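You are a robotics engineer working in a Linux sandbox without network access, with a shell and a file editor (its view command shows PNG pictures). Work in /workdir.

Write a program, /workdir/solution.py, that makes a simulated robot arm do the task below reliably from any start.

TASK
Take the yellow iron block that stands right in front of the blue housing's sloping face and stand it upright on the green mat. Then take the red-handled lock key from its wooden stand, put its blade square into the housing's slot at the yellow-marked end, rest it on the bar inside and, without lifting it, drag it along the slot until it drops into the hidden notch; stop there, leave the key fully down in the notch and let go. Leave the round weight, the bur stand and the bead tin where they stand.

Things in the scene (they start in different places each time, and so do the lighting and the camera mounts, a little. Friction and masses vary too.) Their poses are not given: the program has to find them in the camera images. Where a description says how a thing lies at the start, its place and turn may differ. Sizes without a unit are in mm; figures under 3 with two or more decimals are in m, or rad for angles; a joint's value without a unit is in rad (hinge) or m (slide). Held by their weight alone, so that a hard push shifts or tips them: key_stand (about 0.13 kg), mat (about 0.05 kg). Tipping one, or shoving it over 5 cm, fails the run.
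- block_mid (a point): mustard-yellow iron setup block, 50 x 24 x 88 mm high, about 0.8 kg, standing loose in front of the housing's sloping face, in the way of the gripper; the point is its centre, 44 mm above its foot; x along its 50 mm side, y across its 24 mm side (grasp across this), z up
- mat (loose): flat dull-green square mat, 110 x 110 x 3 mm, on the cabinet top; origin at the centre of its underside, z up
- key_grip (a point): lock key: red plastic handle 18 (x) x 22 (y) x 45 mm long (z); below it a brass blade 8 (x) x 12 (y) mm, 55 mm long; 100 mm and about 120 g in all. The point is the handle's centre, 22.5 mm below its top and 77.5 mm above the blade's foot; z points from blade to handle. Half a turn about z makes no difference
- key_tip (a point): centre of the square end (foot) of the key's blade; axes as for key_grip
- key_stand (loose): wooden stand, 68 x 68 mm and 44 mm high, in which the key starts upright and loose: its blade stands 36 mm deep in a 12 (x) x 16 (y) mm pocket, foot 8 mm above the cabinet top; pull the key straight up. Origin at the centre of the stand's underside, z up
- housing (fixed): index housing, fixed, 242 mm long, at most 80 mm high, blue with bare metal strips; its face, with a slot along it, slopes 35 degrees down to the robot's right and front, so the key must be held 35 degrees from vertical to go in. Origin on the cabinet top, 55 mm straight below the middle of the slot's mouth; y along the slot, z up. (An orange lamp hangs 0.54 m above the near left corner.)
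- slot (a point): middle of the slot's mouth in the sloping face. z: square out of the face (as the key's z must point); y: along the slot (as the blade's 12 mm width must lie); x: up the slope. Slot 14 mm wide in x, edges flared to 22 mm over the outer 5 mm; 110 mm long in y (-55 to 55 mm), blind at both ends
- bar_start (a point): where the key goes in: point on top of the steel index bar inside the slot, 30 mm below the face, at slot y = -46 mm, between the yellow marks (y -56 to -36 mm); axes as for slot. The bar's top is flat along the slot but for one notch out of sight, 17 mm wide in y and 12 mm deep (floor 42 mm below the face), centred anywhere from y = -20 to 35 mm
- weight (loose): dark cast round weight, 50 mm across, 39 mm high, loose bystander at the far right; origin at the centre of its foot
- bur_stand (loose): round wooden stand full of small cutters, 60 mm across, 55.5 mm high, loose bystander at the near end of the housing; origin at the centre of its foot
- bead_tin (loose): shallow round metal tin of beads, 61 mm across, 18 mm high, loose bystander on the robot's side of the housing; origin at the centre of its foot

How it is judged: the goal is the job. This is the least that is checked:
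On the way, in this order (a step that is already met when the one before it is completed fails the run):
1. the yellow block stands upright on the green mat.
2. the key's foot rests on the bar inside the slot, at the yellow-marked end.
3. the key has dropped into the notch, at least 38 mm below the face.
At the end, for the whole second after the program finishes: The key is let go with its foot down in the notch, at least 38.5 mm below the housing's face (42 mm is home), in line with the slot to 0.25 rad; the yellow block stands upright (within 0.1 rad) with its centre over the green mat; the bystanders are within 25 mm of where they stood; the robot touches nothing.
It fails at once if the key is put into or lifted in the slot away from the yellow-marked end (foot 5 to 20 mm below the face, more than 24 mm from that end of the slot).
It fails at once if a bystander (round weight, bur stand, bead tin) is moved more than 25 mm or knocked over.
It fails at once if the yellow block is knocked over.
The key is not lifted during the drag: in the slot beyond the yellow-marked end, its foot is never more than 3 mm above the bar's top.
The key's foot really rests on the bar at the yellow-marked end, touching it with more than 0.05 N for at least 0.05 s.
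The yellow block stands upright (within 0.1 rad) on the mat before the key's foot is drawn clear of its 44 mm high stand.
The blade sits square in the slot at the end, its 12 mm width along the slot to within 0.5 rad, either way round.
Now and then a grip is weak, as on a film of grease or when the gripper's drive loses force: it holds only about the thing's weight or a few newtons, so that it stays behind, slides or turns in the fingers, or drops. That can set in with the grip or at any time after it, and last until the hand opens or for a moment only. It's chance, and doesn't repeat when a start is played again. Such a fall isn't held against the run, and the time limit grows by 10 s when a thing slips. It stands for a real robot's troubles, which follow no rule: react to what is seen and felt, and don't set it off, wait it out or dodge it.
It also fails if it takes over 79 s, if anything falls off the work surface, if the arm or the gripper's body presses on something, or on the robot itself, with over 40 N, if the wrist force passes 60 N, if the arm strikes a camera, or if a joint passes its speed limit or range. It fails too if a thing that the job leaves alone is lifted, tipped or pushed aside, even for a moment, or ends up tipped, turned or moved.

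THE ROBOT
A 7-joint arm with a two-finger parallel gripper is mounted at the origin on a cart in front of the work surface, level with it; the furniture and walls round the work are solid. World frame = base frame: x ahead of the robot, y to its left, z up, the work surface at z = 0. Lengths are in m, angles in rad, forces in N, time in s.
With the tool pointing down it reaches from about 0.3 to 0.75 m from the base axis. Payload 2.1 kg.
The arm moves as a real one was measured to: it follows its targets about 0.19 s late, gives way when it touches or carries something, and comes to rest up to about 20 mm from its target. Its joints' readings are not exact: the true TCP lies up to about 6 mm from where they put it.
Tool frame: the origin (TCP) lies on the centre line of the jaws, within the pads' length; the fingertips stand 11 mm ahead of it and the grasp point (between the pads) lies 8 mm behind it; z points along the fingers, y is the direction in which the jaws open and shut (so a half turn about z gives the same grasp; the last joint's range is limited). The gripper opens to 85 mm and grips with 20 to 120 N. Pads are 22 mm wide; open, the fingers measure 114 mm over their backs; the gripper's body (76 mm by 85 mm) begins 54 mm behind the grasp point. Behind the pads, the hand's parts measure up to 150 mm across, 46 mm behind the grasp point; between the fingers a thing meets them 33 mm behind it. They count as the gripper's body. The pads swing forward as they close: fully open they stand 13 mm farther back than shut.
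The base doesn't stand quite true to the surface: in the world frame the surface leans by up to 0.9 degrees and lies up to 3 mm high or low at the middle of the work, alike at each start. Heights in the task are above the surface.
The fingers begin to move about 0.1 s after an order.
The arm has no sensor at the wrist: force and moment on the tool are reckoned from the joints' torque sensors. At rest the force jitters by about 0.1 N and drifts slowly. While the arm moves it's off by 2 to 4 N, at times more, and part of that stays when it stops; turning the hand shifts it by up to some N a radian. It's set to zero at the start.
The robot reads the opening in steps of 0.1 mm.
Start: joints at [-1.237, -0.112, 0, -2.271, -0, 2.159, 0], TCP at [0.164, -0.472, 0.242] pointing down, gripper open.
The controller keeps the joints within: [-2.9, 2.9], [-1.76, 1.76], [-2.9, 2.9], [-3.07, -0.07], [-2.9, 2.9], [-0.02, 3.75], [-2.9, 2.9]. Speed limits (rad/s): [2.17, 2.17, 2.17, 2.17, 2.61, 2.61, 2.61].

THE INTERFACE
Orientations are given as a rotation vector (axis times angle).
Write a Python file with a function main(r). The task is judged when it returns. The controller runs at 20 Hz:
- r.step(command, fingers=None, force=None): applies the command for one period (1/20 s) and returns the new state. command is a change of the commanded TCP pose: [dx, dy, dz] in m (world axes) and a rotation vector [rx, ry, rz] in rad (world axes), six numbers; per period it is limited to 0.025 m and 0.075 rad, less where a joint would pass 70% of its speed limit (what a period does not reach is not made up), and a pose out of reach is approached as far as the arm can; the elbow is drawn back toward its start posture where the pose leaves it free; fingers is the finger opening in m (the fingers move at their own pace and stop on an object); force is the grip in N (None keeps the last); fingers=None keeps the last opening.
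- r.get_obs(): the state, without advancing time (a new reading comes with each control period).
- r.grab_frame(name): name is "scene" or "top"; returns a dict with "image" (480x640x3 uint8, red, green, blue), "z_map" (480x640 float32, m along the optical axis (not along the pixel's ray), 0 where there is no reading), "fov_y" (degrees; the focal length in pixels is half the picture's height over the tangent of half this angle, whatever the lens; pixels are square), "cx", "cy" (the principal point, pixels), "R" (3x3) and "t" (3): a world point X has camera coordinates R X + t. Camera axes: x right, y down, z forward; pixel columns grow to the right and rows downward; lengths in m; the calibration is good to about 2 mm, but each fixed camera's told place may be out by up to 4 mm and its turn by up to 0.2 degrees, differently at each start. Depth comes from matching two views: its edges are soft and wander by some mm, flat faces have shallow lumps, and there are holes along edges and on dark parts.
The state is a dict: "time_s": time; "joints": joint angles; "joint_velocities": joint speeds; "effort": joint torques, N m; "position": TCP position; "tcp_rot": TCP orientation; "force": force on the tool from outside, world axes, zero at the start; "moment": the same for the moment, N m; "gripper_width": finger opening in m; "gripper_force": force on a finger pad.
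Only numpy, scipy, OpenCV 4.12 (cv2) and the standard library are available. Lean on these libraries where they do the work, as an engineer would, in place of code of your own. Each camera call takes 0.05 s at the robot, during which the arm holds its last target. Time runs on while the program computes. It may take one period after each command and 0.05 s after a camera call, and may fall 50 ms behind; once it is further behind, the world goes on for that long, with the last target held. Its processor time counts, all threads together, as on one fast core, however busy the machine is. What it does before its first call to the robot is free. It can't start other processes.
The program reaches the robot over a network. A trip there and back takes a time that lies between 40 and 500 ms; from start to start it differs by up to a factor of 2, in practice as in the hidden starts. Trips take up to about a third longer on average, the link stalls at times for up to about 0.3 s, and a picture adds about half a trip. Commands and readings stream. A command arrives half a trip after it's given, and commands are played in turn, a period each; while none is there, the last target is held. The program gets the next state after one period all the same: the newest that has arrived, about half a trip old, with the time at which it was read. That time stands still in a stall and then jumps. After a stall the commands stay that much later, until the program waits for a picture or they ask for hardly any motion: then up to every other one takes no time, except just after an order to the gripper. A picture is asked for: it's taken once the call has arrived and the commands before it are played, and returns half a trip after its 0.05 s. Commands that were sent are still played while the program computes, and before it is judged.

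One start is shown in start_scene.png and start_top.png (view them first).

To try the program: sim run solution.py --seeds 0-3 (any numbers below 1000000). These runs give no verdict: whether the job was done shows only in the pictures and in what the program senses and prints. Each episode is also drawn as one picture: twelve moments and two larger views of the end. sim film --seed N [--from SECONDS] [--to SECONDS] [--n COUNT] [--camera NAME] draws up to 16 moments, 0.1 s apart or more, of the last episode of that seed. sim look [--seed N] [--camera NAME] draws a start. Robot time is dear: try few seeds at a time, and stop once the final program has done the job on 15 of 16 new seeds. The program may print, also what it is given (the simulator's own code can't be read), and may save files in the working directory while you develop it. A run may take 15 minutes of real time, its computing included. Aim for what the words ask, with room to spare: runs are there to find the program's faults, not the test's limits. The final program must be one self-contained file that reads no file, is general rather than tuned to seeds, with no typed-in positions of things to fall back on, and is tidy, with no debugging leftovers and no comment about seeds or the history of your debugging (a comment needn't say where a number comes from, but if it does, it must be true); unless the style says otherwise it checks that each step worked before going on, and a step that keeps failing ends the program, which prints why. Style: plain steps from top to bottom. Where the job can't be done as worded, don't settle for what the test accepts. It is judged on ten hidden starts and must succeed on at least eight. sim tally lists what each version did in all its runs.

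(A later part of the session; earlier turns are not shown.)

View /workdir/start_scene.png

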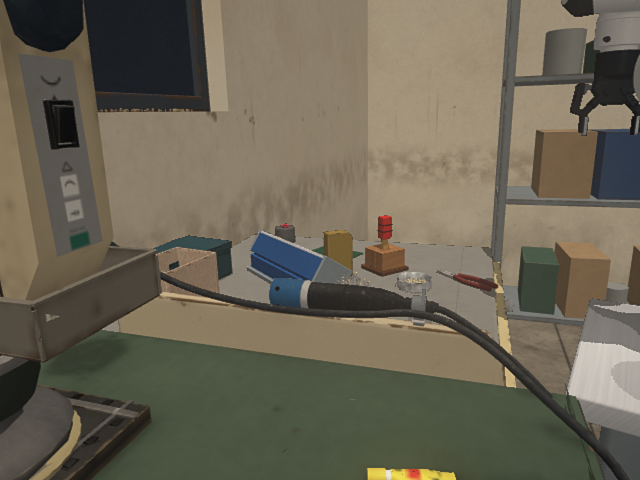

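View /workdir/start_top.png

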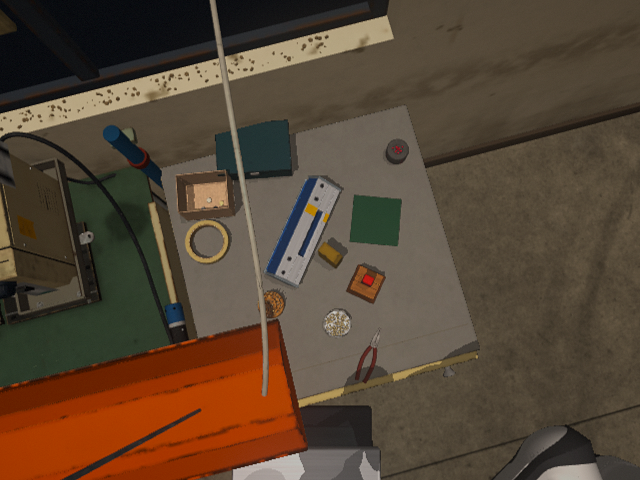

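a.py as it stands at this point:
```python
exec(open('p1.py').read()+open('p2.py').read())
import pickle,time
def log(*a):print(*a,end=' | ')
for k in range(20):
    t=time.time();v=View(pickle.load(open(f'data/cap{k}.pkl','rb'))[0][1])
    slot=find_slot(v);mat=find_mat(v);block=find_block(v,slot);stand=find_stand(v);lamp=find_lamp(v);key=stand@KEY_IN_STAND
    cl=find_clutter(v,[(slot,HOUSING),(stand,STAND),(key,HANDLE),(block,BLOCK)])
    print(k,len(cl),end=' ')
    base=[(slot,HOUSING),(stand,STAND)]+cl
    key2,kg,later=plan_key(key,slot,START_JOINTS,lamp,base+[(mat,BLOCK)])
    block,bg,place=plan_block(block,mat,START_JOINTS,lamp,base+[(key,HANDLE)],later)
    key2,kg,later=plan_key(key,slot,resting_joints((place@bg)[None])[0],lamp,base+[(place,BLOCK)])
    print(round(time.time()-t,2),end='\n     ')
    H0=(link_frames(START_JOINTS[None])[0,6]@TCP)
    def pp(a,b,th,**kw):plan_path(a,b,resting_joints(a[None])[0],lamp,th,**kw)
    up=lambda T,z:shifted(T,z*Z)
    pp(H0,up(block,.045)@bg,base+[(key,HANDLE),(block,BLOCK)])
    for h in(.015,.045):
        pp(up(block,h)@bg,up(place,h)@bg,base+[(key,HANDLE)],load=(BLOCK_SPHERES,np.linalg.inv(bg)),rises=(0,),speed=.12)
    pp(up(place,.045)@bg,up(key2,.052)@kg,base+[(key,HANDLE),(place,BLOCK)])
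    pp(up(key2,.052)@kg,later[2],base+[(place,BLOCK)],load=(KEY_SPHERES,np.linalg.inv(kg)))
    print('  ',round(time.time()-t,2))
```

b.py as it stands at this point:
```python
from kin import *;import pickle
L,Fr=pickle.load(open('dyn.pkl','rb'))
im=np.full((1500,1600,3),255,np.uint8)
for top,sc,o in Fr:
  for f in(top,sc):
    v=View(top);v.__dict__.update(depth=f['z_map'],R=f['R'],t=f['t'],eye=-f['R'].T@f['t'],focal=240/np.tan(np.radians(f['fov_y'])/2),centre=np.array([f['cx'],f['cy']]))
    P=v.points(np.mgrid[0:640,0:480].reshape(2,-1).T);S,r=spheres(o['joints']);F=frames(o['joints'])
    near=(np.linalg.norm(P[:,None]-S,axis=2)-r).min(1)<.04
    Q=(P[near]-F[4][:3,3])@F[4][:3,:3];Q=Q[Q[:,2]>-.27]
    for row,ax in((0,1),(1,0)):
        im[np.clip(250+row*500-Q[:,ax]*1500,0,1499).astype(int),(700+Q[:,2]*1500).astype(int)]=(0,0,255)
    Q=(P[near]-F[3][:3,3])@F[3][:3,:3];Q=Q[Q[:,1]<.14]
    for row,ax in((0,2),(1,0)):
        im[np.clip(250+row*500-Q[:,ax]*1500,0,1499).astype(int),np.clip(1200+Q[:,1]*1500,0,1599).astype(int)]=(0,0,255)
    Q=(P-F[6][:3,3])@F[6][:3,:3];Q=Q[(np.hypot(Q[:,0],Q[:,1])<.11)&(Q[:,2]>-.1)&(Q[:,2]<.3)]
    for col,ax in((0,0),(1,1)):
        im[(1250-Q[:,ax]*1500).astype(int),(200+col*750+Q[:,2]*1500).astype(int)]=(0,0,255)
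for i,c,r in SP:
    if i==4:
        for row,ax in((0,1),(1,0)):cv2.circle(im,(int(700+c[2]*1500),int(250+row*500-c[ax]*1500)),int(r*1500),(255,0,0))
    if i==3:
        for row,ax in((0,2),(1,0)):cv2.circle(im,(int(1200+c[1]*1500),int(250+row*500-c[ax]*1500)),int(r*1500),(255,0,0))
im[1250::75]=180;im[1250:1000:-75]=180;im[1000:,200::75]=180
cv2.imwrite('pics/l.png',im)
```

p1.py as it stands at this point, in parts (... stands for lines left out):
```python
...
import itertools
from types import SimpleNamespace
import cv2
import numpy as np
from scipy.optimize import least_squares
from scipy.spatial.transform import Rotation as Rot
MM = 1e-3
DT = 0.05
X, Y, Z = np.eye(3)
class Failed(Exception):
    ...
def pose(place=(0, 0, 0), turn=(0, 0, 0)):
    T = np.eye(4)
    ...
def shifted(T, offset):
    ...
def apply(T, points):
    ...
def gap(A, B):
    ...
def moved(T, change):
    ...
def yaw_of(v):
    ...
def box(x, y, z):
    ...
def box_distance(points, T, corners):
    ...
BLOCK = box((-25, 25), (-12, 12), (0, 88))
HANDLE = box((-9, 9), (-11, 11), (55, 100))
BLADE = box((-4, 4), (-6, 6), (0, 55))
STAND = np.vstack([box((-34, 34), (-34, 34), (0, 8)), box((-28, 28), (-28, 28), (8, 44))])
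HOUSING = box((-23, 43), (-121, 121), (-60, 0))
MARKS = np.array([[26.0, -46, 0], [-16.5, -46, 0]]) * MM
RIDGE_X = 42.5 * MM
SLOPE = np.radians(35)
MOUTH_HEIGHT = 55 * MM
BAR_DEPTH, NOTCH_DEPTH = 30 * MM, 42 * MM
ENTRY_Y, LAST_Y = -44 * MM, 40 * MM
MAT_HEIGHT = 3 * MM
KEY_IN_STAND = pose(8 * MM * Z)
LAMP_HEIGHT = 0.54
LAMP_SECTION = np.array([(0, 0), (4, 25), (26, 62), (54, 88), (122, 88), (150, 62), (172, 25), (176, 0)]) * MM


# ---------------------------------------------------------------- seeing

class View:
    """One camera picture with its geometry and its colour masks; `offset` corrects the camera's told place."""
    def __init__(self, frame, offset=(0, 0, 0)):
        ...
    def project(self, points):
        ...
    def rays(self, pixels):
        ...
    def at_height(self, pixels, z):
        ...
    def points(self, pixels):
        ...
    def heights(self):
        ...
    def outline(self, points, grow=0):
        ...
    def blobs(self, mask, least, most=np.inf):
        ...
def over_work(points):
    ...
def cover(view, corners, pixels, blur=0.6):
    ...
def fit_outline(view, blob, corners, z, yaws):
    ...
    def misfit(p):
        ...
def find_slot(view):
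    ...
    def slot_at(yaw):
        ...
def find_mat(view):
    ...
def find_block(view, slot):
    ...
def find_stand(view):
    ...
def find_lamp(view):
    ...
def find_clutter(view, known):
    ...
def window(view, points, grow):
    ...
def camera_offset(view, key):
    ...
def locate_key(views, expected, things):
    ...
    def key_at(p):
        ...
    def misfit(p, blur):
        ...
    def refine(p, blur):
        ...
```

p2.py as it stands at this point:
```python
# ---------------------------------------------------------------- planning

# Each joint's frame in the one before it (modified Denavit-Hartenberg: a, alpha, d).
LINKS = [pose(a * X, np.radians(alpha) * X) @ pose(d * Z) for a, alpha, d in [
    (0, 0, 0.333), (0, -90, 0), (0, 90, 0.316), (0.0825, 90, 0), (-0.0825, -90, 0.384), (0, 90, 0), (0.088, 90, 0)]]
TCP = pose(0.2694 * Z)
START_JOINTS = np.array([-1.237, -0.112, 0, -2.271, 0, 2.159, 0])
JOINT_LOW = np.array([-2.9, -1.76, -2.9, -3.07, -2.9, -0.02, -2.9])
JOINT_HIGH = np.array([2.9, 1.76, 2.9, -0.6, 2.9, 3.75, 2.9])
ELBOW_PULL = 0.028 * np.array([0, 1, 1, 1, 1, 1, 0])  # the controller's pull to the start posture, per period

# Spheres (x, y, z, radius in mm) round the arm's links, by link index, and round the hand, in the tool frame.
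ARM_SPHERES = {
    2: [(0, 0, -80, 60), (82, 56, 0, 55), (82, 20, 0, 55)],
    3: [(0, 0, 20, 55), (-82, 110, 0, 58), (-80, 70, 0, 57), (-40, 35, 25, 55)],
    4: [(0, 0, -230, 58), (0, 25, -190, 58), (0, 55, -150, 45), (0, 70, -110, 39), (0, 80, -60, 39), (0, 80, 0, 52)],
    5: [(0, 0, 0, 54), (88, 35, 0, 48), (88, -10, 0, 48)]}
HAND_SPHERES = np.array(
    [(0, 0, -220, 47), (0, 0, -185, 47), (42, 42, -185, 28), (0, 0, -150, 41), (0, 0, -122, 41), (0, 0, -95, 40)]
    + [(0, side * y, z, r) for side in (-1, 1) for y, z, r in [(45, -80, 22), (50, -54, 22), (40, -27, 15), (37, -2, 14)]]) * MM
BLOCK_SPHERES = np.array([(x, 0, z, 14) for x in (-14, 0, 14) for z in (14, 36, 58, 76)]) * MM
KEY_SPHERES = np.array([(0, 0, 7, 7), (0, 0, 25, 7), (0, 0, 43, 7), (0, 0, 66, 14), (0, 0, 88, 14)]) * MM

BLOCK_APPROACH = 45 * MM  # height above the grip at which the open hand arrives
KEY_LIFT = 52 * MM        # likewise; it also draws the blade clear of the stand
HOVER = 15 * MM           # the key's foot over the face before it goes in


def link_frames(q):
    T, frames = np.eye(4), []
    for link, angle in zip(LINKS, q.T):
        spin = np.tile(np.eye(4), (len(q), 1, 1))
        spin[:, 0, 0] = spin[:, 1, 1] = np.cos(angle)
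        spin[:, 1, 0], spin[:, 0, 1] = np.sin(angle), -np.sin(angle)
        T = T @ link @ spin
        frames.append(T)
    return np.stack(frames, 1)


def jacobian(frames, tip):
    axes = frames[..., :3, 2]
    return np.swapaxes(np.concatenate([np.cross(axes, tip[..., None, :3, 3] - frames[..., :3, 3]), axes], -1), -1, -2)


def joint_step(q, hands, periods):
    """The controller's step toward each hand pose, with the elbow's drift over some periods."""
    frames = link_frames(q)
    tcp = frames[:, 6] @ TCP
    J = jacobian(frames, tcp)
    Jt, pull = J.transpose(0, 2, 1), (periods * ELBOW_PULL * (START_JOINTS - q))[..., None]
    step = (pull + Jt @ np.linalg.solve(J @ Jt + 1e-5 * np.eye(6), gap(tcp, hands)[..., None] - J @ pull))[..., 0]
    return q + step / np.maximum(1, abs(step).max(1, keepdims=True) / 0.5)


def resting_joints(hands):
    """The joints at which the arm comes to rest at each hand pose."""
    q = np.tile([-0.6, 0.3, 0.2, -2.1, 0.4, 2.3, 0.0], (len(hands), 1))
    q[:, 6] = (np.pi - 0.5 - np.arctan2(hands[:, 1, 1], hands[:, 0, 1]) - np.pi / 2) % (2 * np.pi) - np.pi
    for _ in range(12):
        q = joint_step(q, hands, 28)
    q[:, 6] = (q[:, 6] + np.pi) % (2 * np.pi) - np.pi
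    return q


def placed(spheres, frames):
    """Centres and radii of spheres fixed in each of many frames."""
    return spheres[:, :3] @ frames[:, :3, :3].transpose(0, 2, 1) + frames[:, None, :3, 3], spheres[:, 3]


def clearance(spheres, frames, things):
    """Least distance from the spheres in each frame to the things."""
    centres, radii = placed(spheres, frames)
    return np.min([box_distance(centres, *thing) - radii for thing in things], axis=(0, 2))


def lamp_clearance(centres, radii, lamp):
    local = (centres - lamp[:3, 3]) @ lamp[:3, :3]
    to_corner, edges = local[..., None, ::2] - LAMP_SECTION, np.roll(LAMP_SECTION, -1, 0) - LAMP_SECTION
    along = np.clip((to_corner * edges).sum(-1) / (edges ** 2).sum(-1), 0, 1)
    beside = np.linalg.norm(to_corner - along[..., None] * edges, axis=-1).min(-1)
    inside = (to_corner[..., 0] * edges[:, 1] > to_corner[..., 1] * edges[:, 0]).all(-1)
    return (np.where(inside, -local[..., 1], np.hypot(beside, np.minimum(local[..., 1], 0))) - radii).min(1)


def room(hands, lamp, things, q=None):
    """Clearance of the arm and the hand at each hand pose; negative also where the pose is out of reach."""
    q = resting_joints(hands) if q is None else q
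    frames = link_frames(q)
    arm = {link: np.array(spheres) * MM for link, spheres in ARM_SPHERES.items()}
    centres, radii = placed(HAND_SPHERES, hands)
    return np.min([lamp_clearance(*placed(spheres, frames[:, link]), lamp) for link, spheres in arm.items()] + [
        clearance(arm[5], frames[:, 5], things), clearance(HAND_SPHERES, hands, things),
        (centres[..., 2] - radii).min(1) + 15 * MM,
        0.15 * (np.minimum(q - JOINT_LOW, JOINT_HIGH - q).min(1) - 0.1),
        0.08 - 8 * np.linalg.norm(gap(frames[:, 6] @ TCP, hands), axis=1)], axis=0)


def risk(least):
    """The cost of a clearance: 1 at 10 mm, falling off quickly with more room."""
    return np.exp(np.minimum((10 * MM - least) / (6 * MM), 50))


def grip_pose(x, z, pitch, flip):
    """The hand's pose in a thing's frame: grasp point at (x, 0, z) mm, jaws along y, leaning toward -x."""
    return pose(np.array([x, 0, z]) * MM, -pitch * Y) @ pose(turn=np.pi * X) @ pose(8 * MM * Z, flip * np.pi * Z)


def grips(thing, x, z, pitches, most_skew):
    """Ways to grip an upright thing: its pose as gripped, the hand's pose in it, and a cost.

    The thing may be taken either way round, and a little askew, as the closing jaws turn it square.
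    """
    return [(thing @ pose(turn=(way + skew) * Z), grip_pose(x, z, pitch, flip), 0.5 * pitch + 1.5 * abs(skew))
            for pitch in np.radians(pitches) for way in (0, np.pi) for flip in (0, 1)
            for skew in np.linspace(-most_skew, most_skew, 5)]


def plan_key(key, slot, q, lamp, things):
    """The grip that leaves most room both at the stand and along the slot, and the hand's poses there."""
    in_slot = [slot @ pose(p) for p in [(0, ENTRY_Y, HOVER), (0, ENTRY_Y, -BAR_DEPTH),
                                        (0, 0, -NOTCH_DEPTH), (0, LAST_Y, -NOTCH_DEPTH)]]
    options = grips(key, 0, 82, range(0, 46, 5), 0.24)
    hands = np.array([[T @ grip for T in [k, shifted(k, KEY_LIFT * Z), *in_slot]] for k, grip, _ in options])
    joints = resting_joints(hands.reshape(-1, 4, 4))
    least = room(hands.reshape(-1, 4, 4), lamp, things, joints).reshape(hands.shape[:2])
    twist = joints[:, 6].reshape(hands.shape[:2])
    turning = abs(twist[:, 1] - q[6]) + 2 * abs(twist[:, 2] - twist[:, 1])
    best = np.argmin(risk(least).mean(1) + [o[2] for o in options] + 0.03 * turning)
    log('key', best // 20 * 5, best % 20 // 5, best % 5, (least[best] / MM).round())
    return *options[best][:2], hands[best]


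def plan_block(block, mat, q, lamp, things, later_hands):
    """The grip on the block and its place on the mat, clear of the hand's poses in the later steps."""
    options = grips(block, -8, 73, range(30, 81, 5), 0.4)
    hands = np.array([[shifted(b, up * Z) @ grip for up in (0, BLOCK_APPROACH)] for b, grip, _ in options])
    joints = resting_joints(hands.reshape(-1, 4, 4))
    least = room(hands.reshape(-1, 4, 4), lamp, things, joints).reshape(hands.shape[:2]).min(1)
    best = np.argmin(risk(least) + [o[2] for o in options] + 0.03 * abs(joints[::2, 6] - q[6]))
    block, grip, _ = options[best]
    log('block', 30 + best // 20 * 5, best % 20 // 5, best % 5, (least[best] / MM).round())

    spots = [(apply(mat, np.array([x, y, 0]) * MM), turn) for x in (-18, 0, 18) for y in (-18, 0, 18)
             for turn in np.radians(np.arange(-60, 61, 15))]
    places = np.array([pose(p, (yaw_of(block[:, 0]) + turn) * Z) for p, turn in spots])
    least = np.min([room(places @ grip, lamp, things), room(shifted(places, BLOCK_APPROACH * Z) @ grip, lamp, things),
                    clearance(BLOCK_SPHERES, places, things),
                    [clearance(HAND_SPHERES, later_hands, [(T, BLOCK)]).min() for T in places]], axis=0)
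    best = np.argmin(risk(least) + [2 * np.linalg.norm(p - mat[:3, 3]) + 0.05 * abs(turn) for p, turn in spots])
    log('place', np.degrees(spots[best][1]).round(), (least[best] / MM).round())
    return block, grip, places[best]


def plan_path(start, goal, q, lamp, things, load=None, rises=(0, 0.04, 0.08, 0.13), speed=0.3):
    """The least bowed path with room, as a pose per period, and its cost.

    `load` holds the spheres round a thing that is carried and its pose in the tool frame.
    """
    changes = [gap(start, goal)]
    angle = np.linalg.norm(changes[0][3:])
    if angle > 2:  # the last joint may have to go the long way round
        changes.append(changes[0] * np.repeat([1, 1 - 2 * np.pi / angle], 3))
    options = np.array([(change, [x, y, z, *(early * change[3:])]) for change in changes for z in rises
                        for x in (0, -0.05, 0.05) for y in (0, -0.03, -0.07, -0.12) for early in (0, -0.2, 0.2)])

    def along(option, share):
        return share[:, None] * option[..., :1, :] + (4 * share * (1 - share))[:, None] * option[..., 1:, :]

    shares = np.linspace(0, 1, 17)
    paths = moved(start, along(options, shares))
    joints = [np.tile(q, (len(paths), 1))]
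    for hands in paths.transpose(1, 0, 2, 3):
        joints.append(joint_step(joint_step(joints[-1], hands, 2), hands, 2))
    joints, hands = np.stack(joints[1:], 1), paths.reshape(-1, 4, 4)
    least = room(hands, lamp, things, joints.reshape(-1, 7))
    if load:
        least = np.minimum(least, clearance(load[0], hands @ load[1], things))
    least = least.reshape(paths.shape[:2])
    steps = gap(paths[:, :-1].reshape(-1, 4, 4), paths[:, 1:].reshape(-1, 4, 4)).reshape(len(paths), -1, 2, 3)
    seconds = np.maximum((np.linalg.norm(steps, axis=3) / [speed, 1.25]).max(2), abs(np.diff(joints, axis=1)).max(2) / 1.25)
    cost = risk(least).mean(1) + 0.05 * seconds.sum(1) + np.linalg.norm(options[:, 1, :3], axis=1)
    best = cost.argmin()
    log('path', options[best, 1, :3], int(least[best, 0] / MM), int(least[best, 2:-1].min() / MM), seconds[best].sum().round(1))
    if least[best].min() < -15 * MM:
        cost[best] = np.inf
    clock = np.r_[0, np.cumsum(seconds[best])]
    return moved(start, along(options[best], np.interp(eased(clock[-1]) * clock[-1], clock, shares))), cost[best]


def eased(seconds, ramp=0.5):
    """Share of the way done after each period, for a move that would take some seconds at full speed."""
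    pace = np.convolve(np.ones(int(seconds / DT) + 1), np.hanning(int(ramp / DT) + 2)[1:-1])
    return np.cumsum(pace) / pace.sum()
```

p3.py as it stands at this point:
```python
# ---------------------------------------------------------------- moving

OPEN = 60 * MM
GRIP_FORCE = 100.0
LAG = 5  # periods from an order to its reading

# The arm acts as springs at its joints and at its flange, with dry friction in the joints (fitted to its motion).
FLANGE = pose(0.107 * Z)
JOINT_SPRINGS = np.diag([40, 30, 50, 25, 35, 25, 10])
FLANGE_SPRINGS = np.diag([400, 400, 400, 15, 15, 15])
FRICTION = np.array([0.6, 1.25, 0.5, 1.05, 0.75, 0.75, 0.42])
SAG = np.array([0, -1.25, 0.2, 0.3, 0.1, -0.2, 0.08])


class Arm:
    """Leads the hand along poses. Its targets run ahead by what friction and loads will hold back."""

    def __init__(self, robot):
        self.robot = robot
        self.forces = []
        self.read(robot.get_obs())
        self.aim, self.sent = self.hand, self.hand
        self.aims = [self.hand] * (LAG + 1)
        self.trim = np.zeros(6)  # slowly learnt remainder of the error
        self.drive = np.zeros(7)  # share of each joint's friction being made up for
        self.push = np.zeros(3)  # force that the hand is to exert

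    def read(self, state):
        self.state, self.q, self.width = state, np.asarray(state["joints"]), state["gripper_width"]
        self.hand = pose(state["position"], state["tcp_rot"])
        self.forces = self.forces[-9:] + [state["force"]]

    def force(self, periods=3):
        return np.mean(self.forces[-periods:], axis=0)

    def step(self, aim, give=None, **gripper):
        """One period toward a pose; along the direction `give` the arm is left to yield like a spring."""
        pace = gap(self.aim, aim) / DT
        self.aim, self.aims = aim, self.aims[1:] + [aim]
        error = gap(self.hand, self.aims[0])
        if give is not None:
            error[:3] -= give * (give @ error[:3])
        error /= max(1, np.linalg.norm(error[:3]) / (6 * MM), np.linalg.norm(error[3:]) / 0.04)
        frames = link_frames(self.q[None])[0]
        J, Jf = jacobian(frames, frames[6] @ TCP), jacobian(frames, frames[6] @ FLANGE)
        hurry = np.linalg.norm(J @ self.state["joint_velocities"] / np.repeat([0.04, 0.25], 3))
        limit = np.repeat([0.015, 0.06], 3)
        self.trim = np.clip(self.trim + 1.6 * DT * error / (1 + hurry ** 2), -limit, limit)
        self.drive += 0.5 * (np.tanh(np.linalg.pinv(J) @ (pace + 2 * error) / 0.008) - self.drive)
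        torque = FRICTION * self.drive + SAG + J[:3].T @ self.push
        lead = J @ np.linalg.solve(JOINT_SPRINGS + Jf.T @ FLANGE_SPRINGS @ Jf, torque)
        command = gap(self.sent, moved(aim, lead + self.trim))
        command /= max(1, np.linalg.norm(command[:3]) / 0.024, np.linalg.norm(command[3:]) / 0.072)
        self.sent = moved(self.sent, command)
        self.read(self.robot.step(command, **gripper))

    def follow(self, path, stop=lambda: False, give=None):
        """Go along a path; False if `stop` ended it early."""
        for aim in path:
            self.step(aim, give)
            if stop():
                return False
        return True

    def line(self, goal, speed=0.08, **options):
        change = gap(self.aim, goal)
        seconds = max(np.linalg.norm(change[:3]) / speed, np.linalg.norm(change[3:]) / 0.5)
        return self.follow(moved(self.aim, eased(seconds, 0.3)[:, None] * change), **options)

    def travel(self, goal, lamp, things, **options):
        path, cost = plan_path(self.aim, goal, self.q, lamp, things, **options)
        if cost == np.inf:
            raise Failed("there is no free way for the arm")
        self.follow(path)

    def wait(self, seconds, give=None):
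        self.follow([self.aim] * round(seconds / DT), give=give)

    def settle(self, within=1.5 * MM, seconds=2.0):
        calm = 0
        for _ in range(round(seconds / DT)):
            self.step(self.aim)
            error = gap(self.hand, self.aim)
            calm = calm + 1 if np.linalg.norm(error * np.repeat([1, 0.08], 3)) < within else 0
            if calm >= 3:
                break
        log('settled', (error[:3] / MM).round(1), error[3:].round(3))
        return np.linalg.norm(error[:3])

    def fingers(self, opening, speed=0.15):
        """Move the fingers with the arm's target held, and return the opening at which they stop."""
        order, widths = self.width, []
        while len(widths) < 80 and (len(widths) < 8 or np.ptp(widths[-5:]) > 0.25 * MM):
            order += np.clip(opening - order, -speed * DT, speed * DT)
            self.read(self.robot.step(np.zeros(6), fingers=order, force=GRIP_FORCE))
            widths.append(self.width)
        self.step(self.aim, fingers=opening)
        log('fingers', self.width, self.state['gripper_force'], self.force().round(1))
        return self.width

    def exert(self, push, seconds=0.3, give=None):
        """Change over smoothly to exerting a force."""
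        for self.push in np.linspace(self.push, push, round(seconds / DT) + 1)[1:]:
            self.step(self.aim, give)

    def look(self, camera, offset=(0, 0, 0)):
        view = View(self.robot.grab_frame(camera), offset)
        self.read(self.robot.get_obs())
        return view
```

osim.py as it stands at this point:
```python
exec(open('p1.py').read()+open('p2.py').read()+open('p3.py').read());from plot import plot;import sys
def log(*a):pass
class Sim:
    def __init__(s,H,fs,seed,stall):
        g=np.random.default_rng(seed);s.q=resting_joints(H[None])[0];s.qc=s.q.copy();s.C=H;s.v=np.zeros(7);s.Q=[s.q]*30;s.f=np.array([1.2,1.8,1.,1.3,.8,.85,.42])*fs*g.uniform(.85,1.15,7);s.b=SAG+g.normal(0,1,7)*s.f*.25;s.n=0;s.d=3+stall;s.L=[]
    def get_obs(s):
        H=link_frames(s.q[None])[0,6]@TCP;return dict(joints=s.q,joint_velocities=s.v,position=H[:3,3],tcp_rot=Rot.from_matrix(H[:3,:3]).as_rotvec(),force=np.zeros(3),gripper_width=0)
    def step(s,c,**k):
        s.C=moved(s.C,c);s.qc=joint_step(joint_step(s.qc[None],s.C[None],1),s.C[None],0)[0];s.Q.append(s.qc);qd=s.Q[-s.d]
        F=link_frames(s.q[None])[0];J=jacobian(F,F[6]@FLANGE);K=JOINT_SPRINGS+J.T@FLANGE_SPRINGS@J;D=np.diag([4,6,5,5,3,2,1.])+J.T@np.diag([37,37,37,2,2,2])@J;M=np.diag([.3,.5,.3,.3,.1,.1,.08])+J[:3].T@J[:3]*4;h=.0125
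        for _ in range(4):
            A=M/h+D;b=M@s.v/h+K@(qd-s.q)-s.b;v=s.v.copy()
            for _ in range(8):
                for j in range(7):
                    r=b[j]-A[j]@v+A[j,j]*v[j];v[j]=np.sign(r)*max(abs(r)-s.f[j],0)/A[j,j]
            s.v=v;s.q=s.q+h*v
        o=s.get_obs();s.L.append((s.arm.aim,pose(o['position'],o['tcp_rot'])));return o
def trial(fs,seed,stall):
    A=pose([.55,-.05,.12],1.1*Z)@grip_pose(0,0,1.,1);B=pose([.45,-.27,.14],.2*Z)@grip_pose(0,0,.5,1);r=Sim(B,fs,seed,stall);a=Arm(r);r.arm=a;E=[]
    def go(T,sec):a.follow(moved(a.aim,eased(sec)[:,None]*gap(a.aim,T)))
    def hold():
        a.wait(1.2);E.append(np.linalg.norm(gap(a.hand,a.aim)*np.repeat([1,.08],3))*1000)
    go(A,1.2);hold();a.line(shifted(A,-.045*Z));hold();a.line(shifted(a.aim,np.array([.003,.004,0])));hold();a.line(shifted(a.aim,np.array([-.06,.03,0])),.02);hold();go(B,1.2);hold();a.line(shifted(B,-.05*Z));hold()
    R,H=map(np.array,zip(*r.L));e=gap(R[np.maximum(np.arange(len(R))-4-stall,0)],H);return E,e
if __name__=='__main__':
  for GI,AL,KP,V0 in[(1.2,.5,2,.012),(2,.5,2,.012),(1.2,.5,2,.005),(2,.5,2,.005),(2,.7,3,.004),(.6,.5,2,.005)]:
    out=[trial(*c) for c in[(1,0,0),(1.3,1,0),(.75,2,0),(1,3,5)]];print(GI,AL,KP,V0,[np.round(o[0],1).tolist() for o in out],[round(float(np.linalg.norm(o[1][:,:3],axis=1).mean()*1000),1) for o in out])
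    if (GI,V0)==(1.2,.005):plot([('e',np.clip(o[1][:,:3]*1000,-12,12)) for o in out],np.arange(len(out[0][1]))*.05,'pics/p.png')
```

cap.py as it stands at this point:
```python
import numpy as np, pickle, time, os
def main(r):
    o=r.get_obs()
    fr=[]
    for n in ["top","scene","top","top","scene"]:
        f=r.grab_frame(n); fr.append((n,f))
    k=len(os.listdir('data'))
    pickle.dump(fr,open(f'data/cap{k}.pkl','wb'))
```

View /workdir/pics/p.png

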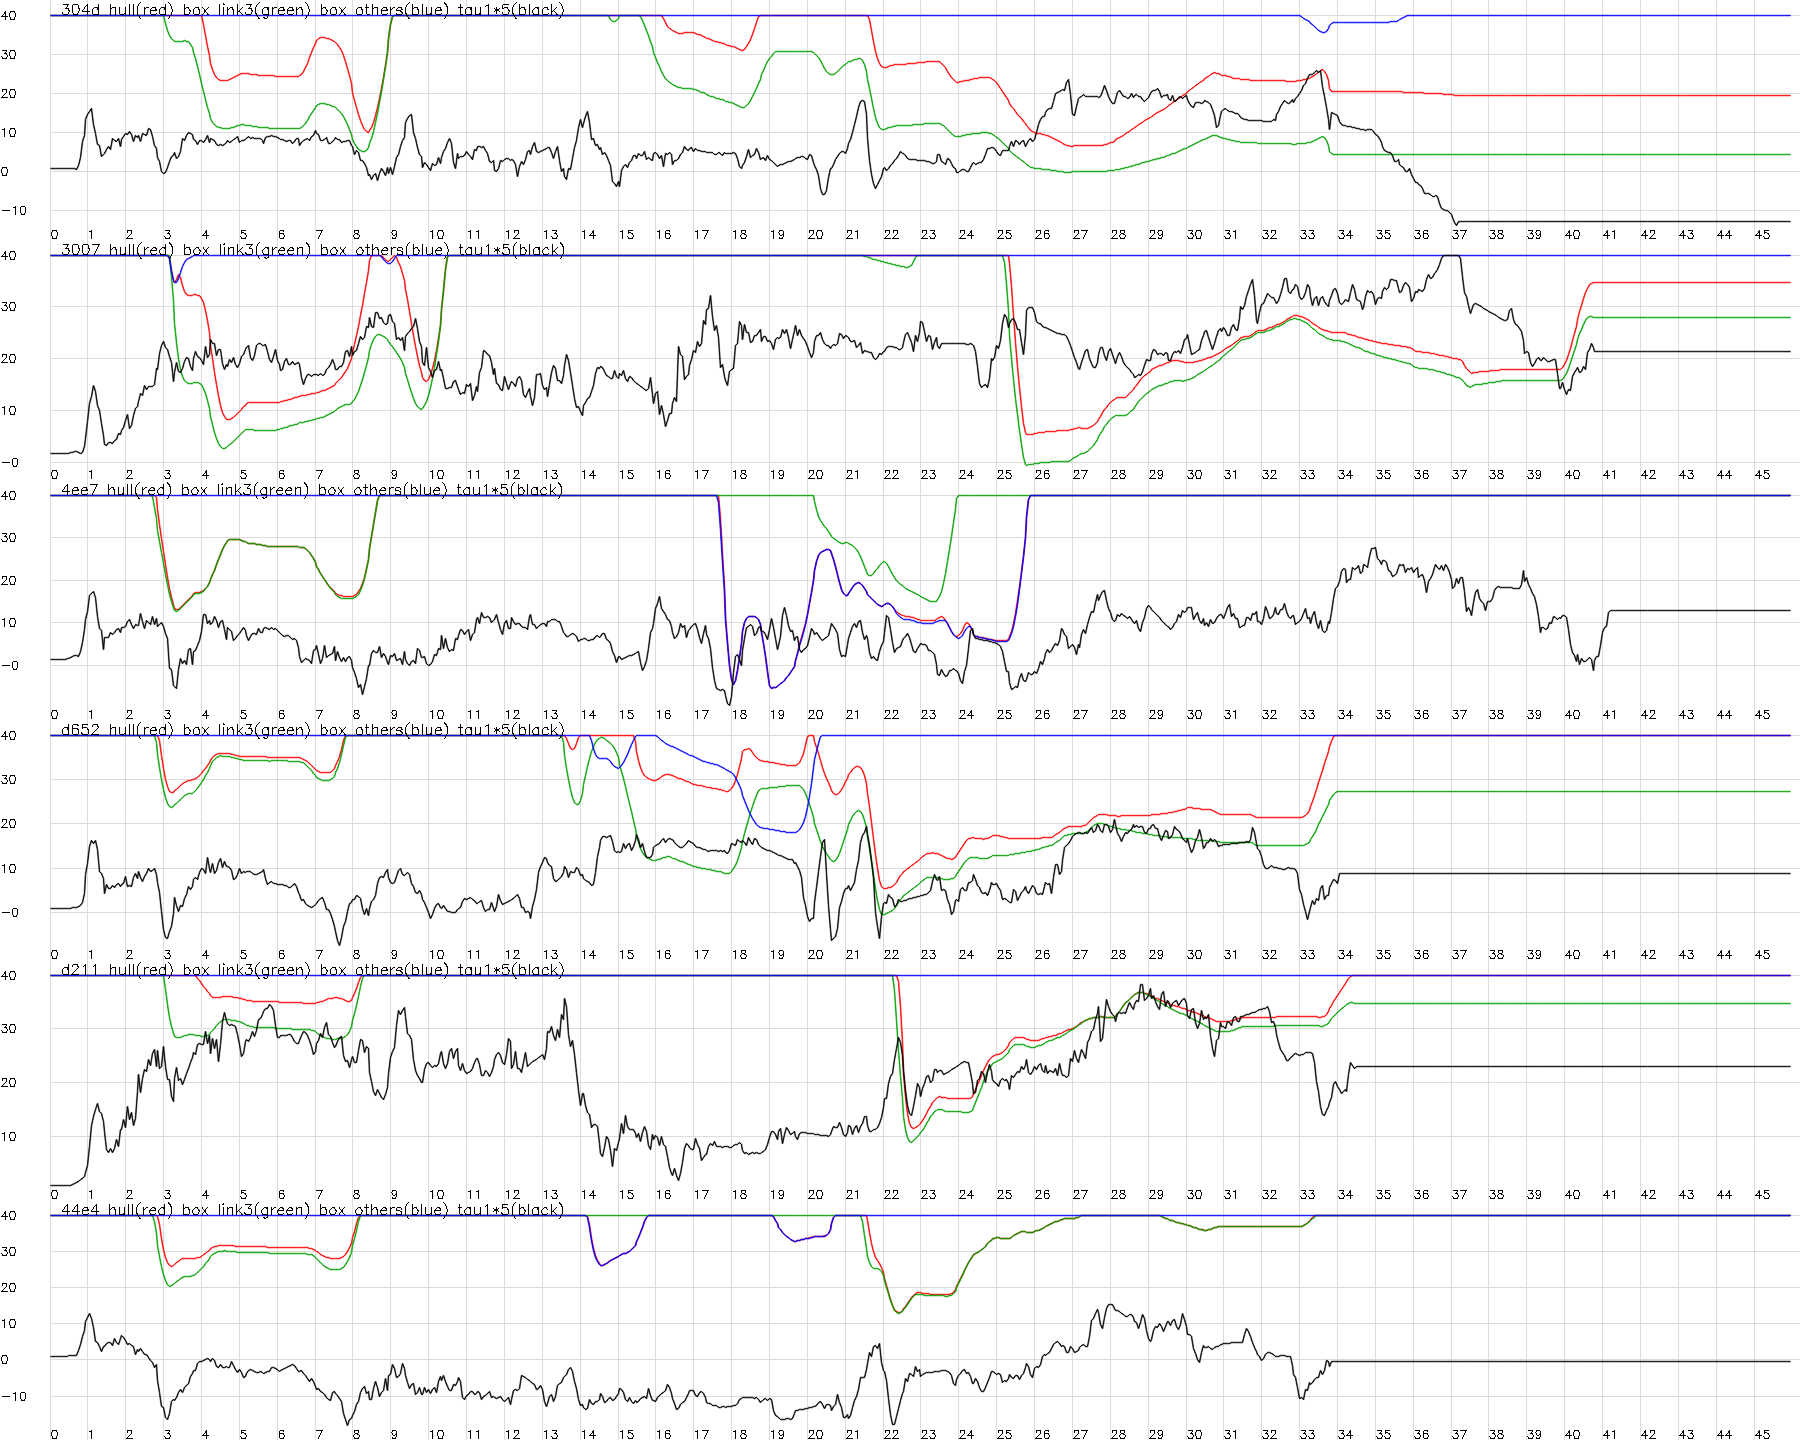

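```bash
cd /workdir; python - <<'E'
s=open('p1.py').read()
a=s.index("LAMP_SECTION =");b=s.index("\n",a)
s=s[:a]+"LAMP = box((0, 176), (0, 500), (0, 90))"+s[b:]
open('p1.py','w').write(s)
s=open('p2.py').read()
a=s.index("def lamp_clearance");b=s.index("def room")
s=s[:a]+s[b:]
s=s.replace("lamp_clearance(*placed(spheres, frames[:, link]), lamp)","clearance(spheres, frames[:, link], [(lamp, LAMP)])").replace("(82, 56, 0, 55)","(82, 56, 0, 58)")
s=s.replace("range(0, 46, 5), 0.24","range(0, 56, 5), 0.24").replace("range(30, 81, 5), 0.4","range(30, 86, 5), 0.4")
open('p2.py','w').write(s)
E
OMP_NUM_THREADS=1 python a.py | grep -v '^   ' | cut -d'|' -f2-4
python - <<'E'
s=open('/workdir/p3.py').read()
s=s.replace("self.drive += 0.5 * (np.tanh(np.linalg.pinv(J) @ (pace + 2 * error) / 0.008) - self.drive)","""inverse = np.linalg.pinv(J)
        wanted = np.tanh(inverse @ pace / V0) + KP * np.tanh(inverse @ error / E0)
        self.drive += AL * (np.clip(wanted, -1, 1) - self.drive)""").replace("1.6 * DT","GI * DT")
open('/workdir/p3t.py','w').write(s)
s=open('/workdir/osim.py').read().replace("p3.py","p3t.py")
s=s[:s.index("if __name__")].replace("s.f=np.array([1.2,1.8,1.,1.3,.8,.85,.42])","s.f=np.array([.9,1.45,.8,1.25,.85,.85,.48])").replace("g.uniform(.85,1.15,7)","g.uniform(.75,1.25,7)").replace("s.d=3+stall","s.d=3+stall")+'''
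def one(c):
    global GI,AL,KP,E0,V0
    GI,AL,KP,E0,V0=c;out=[trial(*c) for c in[(1,0,0),(1.25,1,0),(.65,2,1),(.7,5,1),(1,3,4)]]
    return c,[float(np.mean(o[0]).round(1)) for o in out],[float(np.max(o[0]).round(1)) for o in out],[round(float(np.linalg.norm(o[1][40:220,:3],axis=1).mean()*1000),1) for o in out]
import multiprocessing as mp
for r in mp.get_context('fork').Pool(4).map(one,[(1.6,.5,1,.004,.008),(1.6,.5,.6,.004,.008),(1.6,.5,.4,.004,.008),(1.6,.5,1,.012,.008),(1.2,.5,.6,.004,.008),(1.2,.5,.6,.008,.008),(1.6,.8,.6,.004,.008),(1.6,.8,.6,.002,.015),(1.6,.25,.6,.004,.008),(2.2,.8,.5,.003,.01),(1.6,1,.7,.006,.01),(1.6,.8,.5,.002,.008)]):print(r)
'''
open('/workdir/osim2.py','w').write(s)
E
OMP_NUM_THREADS=1 python osim2.py
```

```text
 block 45 1 2 34.0 | place 0.0 49.0 | key 45 3 2 [28. 25. 76. 34. 22. 21.] 
 block 75 1 1 16.0 | place 15.0 37.0 | key 50 3 1 [23. 13. 42. 30. 16. 17.] 
 block 60 1 4 8.0 | place 0.0 39.0 | key 45 3 2 [16. -4. 40. 10.  4. 22.] 
 block 85 1 2 17.0 | place 45.0 37.0 | key 50 1 2 [28. 58. 46. 32. 13. 13.] 
 block 60 1 2 28.0 | place 0.0 32.0 | key 25 1 2 [27. 36. 47. 32. 21. 21.] 
 block 65 1 2 21.0 | place 15.0 17.0 | key 25 0 2 [27. 43. 45. 17. 21. 17.] 
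 block 55 1 2 30.0 | place -15.0 33.0 | key 40 1 3 [23. 22. 46. 27. 21. 21.] 
 block 80 1 2 31.0 | place 0.0 52.0 | key 40 1 3 [23.  9. 49. 33. 21. 21.] 
 block 55 1 2 30.0 | place 0.0 45.0 | key 15 1 2 [26. 61. 41. 32. 20. 19.] 
 block 65 1 2 28.0 | place 30.0 21.0 | key 30 3 4 [19. 12. 43. 21. 21. 13.] 
 block 70 1 2 32.0 | place -45.0 15.0 | key 40 0 1 [27. 25. 53. 33. 15. 14.] 
 block 70 1 2 33.0 | place 0.0 40.0 | key 30 3 2 [27. 28. 45. 33. 21. 17.] 
 block 80 1 1 14.0 | place 15.0 52.0 | key 45 1 4 [11.  8. 36. 15. 22. 15.] 
 block 70 1 2 29.0 | place 0.0 28.0 | key 25 3 2 [27. 26. 30. 30. 19.  9.] 
 block 80 1 1 16.0 | place 0.0 43.0 | key 40 1 2 [28. 35. 40. 33. 21. 16.] 
 block 55 1 3 13.0 | place -15.0 35.0 | key 40 1 2 [16. 13. 50. 33. 21. 21.] 
 block 55 1 0 5.0 | place 0.0 40.0 | key 30 0 2 [ 4.  8. 50. 33. 21. 21.] 
 block 45 1 2 16.0 | place 0.0 28.0 | key 30 0 2 [18. 22. 64. 33. 21. 21.] 
 block 55 1 2 35.0 | place 0.0 35.0 | key 25 1 2 [22. 20. 49. 26. 21. 21.] 
 block 60 1 2 32.0 | place 0.0 35.0 | key 30 3 2 [26. 19. 37. 33. 21. 17.] 
((1.6, 0.5, 1, 0.004, 0.008), [1.2, 1.4, 1.1, 0.8, 2.3], [1.8, 2.6, 1.4, 1.5, 3.0], [1.7, 2.6, 1.8, 1.3, 3.0])
((1.6, 0.5, 0.6, 0.004, 0.008), [1.8, 1.8, 0.7, 1.2, 2.8], [2.6, 2.8, 1.3, 1.4, 3.4], [2.1, 2.4, 1.4, 1.6, 3.2])
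((1.6, 0.5, 0.4, 0.004, 0.008), [2.3, 2.1, 0.9, 1.2, 3.4], [3.4, 3.5, 1.4, 1.5, 4.1], [2.4, 2.6, 1.7, 1.8, 3.5])
((1.6, 0.5, 1, 0.012, 0.008), [2.0, 1.9, 1.2, 1.3, 2.5], [2.9, 3.1, 1.6, 1.5, 4.0], [2.0, 2.4, 1.7, 1.8, 3.3])
((1.2, 0.5, 0.6, 0.004, 0.008), [2.0, 2.5, 0.8, 1.4, 2.9], [3.1, 3.8, 1.2, 2.0, 3.7], [2.1, 3.1, 1.4, 1.6, 2.9])
((1.2, 0.5, 0.6, 0.008, 0.008), [2.3, 2.4, 1.2, 1.7, 3.1], [3.2, 3.7, 1.9, 2.3, 4.0], [2.0, 3.0, 1.7, 1.8, 2.9])
((1.6, 0.8, 0.6, 0.004, 0.008), [1.7, 1.8, 0.9, 1.3, 2.9], [2.5, 2.8, 1.3, 1.6, 3.7], [2.1, 2.3, 1.4, 1.6, 3.2])
((1.6, 0.8, 0.6, 0.002, 0.015), [1.5, 1.8, 1.0, 1.2, 2.6], [2.1, 2.7, 1.7, 1.7, 4.5], [2.0, 2.4, 1.4, 1.4, 2.9])
((1.6, 0.25, 0.6, 0.004, 0.008), [1.8, 1.9, 1.3, 1.4, 3.2], [2.8, 3.3, 1.9, 2.2, 4.3], [2.2, 2.9, 1.5, 1.6, 3.4])
((2.2, 0.8, 0.5, 0.003, 0.01), [1.5, 2.0, 1.0, 1.0, 3.8], [2.2, 3.5, 1.2, 2.2, 4.9], [2.4, 2.1, 1.5, 1.7, 4.0])
((1.6, 1, 0.7, 0.006, 0.01), [1.8, 1.7, 1.1, 1.5, 2.7], [2.5, 2.9, 1.8, 1.7, 3.5], [1.9, 2.3, 1.6, 1.7, 3.2])
((1.6, 0.8, 0.5, 0.002, 0.008), [1.8, 2.0, 0.9, 1.3, 3.1], [2.7, 3.1, 1.3, 1.9, 4.3], [2.2, 2.5, 1.4, 1.5, 3.2])
```

```bash
cd /workdir; cat > b.py <<'E'
exec(open('p1.py').read()+open('p2.py').read())
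import pickle
np.set_printoptions(linewidth=220)
for k in (2,16,12):
    v=View(pickle.load(open(f'data/cap{k}.pkl','rb'))[0][1]);stand=find_stand(v);lamp=find_lamp(v);key=stand@KEY_IN_STAND;print(k,key[:2,3],yaw_of(key[:,0]))
    for way in(0,np.pi):
      for skew in(-.34,-.17,0,.17,.34):
        H=np.array([[shifted(key,u*Z)@pose(turn=(way+skew)*Z)@grip_pose(0,82,np.radians(p),1) for u in(0,.052)] for p in range(20,66,5)]).reshape(-1,4,4);q=resting_joints(H);F=link_frames(q)
        c=np.min([clearance(np.array(sp)*MM,F[:,l],[(lamp,LAMP)]) for l,sp in ARM_SPHERES.items()],0).reshape(-1,2)*1000
        print(round(way),skew,c[:,0].astype(int),c[:,1].astype(int),q[::2,3].round(1))
E
python b.py
```

```text
2 [ 0.52906189 -0.13794186] -0.17876456850581268
0 -0.34 [-34 -69 -82 -74 -59 -62 -64 -64 -50 -25] [-23 -12  -1 -71 -64 -71 -69 -52 -62 -66] [-2.5 -2.6 -2.6 -2.6 -2.6 -2.7 -2.7 -2.7 -2.6 -2.6]
0 -0.17 [-28 -41 -46 -42 -38 -37 -55 -72 -50 -26] [-25 -16 -41 -48 -49 -47 -47 -40 -46 -61] [-2.5 -2.6 -2.6 -2.7 -2.7 -2.7 -2.7 -2.7 -2.7 -2.6]
0 0 [-17  -6   0   1  -8 -22 -36 -49 -23 -23] [-27 -29 -21   3  -1 -69 -46 -29 -22 -19] [-2.5 -2.6 -2.6 -2.7 -2.7 -2.7 -2.7 -2.7 -2.6 -2.6]
0 0.17 [-10  22  35  24 -65 -52 -37 -23 -10   3] [-27 -33 -46 -56 -51 -40 -28 -17  -9  -3] [-2.5 -2.6 -2.6 -2.6 -2.4 -2.4 -2.5 -2.5 -2.6 -2.6]
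0 0.34 [-10  -6 -35 -39 -35 -27 -15  -2  11  12] [-23 -29 -35 -38 -33 -25 -15  -5   3  13] [-2.5 -2.5 -2.4 -2.4 -2.4 -2.4 -2.5 -2.5 -2.5 -2.6]
3 -0.34 [-44 -56 -56 -38 -14  14  47  65  68 140] [-27 -41 -54 -53 -33  -5  26  55  99  97] [-1.9 -1.8 -1.7 -1.5 -1.4 -1.3 -1.1 -0.9 -0.9 -0.3]
3 -0.17 [-47 -61 -59 -39 -13  15  41  64  95 133] [-30 -45 -61 -57 -33  -4  30  52  81 113] [-1.9 -1.7 -1.6 -1.5 -1.4 -1.2 -1.  -0.8 -0.6 -0.3]
3 0 [-50 -64 -58 -37 -13  15  35  59  93 130] [-32 -48 -64 -55 -32  -3  29  47  76 108] [-1.9 -1.7 -1.6 -1.5 -1.4 -1.2 -1.  -0.8 -0.5 -0.3]
3 0.17 [-51 -65 -59 -39 -15  12  29  49  45 121] [-33 -49 -66 -57 -34  -7  20  37  61  91] [-1.9 -1.8 -1.7 -1.5 -1.4 -1.3 -1.1 -0.9 -1.  -0.3]
3 0.34 [-50 -65 -62 -43 -20   1  17  37  66 126] [-31 -48 -65 -62 -40 -15  -6  13  46 129] [-1.9 -1.8 -1.7 -1.6 -1.5 -1.3 -1.2 -1.  -0.8 -0.3]
16 [ 0.59916301 -0.15722   ] 0.37750478340288807
0 -0.34 [-13  -2  13  24  26  27 -38 -32 -27 -23] [ -4  -2  11  46  52 -40 -34 -24 -12  -1] [-2.3 -2.3 -2.4 -2.4 -2.4 -2.4 -2.2 -2.3 -2.3 -2.4]
0 -0.17 [-10   0  35  68 -27 -28 -26 -24 -21 -18] [  1   1   1  -6 -13 -13  -8   0   6   6] [-2.2 -2.3 -2.3 -2.4 -2.2 -2.2 -2.2 -2.3 -2.3 -2.3]
0 0 [-11  -2   3 -10 -16 -18 -18 -16 -13  -5] [7 8 8 6 6 9 8 8 8 8] [-2.2 -2.2 -2.2 -2.2 -2.2 -2.2 -2.2 -2.2 -2.3 -2.3]
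0 0.17 [-12  -6  -3  -6  -9 -10  -8  -3   4  17] [ 5  9 11 12 11 10 10 10 10 13] [-2.2 -2.2 -2.2 -2.2 -2.2 -2.2 -2.2 -2.2 -2.2 -2.2]
0 0.34 [-15 -10  -6  -3  -1   1   7  16  29  44] [ 1  5  8  9 10 10 11 13 19 28] [-2.1 -2.1 -2.1 -2.1 -2.1 -2.1 -2.1 -2.1 -2.1 -2.1]
3 -0.34 [-42 -19   8  28  54  84 121 125 130 135] [-59 -37  -9  24  47  76 103 109 114 119] [-1.5 -1.4 -1.2 -1.  -0.7 -0.5 -0.2 -0.2 -0.2 -0.2]
3 -0.17 [-45 -24   1  22  38  34 112 117 122 127] [-63 -42 -16   6  23  69  94 100 105 111] [-1.5 -1.4 -1.3 -1.1 -0.9 -1.  -0.3 -0.3 -0.3 -0.3]
3 0 [-49 -31  -8   2  18  48 112 110 115 121] [-67 -49 -27 -13  -5  22 112  92  99 105] [-1.6 -1.5 -1.4 -1.2 -1.1 -0.8 -0.3 -0.4 -0.4 -0.4]
3 0.17 [-55 -39 -20 -17  -5  16  47  95 101 113] [-73 -57 -39 -31 -30 -12  17  68  83  86] [-1.6 -1.5 -1.4 -1.3 -1.2 -1.1 -0.9 -0.5 -0.5 -0.4]
3 0.34 [-62 -48 -35 -35 -25  -6  16  42  67 108] [-67 -67 -52 -45 -53 -35 -13  11  42  79] [-1.7 -1.6 -1.5 -1.4 -1.4 -1.2 -1.1 -1.  -0.8 -0.5]
12 [ 0.48099298 -0.16662702] -0.07681971694680288
0 -0.34 [ -1 -21 -22 -21 -19 -25 -45 -66 -51 -25] [-17  -2  -9 -20 -14 -20 -23 -22 -39 -63] [-2.6 -2.7 -2.7 -2.8 -2.8 -2.8 -2.8 -2.8 -2.8 -2.7]
0 -0.17 [  0  21  22  21   8  -6 -18 -17   0   3] [-23 -27 -44  27  25  22  18  11   7  10] [-2.6 -2.7 -2.7 -2.8 -2.8 -2.8 -2.8 -2.8 -2.7 -2.7]
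0 0 [ -3 -15  55 -41 -28 -12   0  11  20  30] [-23 -29 -31 -31 -20  -8   1   9  17  24] [-2.6 -2.6 -2.7 -2.5 -2.5 -2.5 -2.6 -2.6 -2.7 -2.7]
0 0.17 [ -5 -15 -19 -16  -7   4  15  26  35  33] [-17 -18 -16 -15  -8   1  11  22  32  41] [-2.6 -2.5 -2.5 -2.5 -2.5 -2.5 -2.6 -2.6 -2.6 -2.7]
0 0.34 [ 0 -4 -3  1  9 20 31 36 34 34] [-7 -6 -2  0  7 16 27 38 48 58] [-2.5 -2.5 -2.5 -2.5 -2.5 -2.5 -2.6 -2.6 -2.6 -2.6]
3 -0.34 [-21 -34 -47 -46 -34 -13  12  41  57  81] [ -2 -17 -32 -46 -45 -31  -8  19  49  66] [-2.  -1.9 -1.8 -1.7 -1.6 -1.5 -1.3 -1.2 -1.  -0.8]
3 -0.17 [-23 -37 -52 -58 -44 -21   5  35  47  72] [ -4 -20 -35 -51 -59 -42 -16  12  38  56] [-2.  -1.9 -1.8 -1.7 -1.6 -1.5 -1.3 -1.2 -1.  -0.8]
3 0 [-24 -39 -54 -67 -48 -26   0  27  37  58] [ -4 -20 -37 -54 -67 -46 -22   5  29  43] [-2.  -1.9 -1.8 -1.7 -1.6 -1.5 -1.4 -1.2 -1.1 -0.9]
3 0.17 [-24 -39 -54 -70 -52 -31  -7  19  28  44] [ -4 -19 -36 -53 -70 -51 -29  -3  20  30] [-2.  -2.  -1.9 -1.8 -1.7 -1.6 -1.4 -1.3 -1.2 -1. ]
3 0.34 [-22 -37 -52 -67 -59 -39 -18   2  18  31] [-11 -16 -32 -49 -66 -60 -40 -18 -10   6] [-2.1 -2.  -1.9 -1.8 -1.7 -1.6 -1.5 -1.4 -1.3 -1.2]
```

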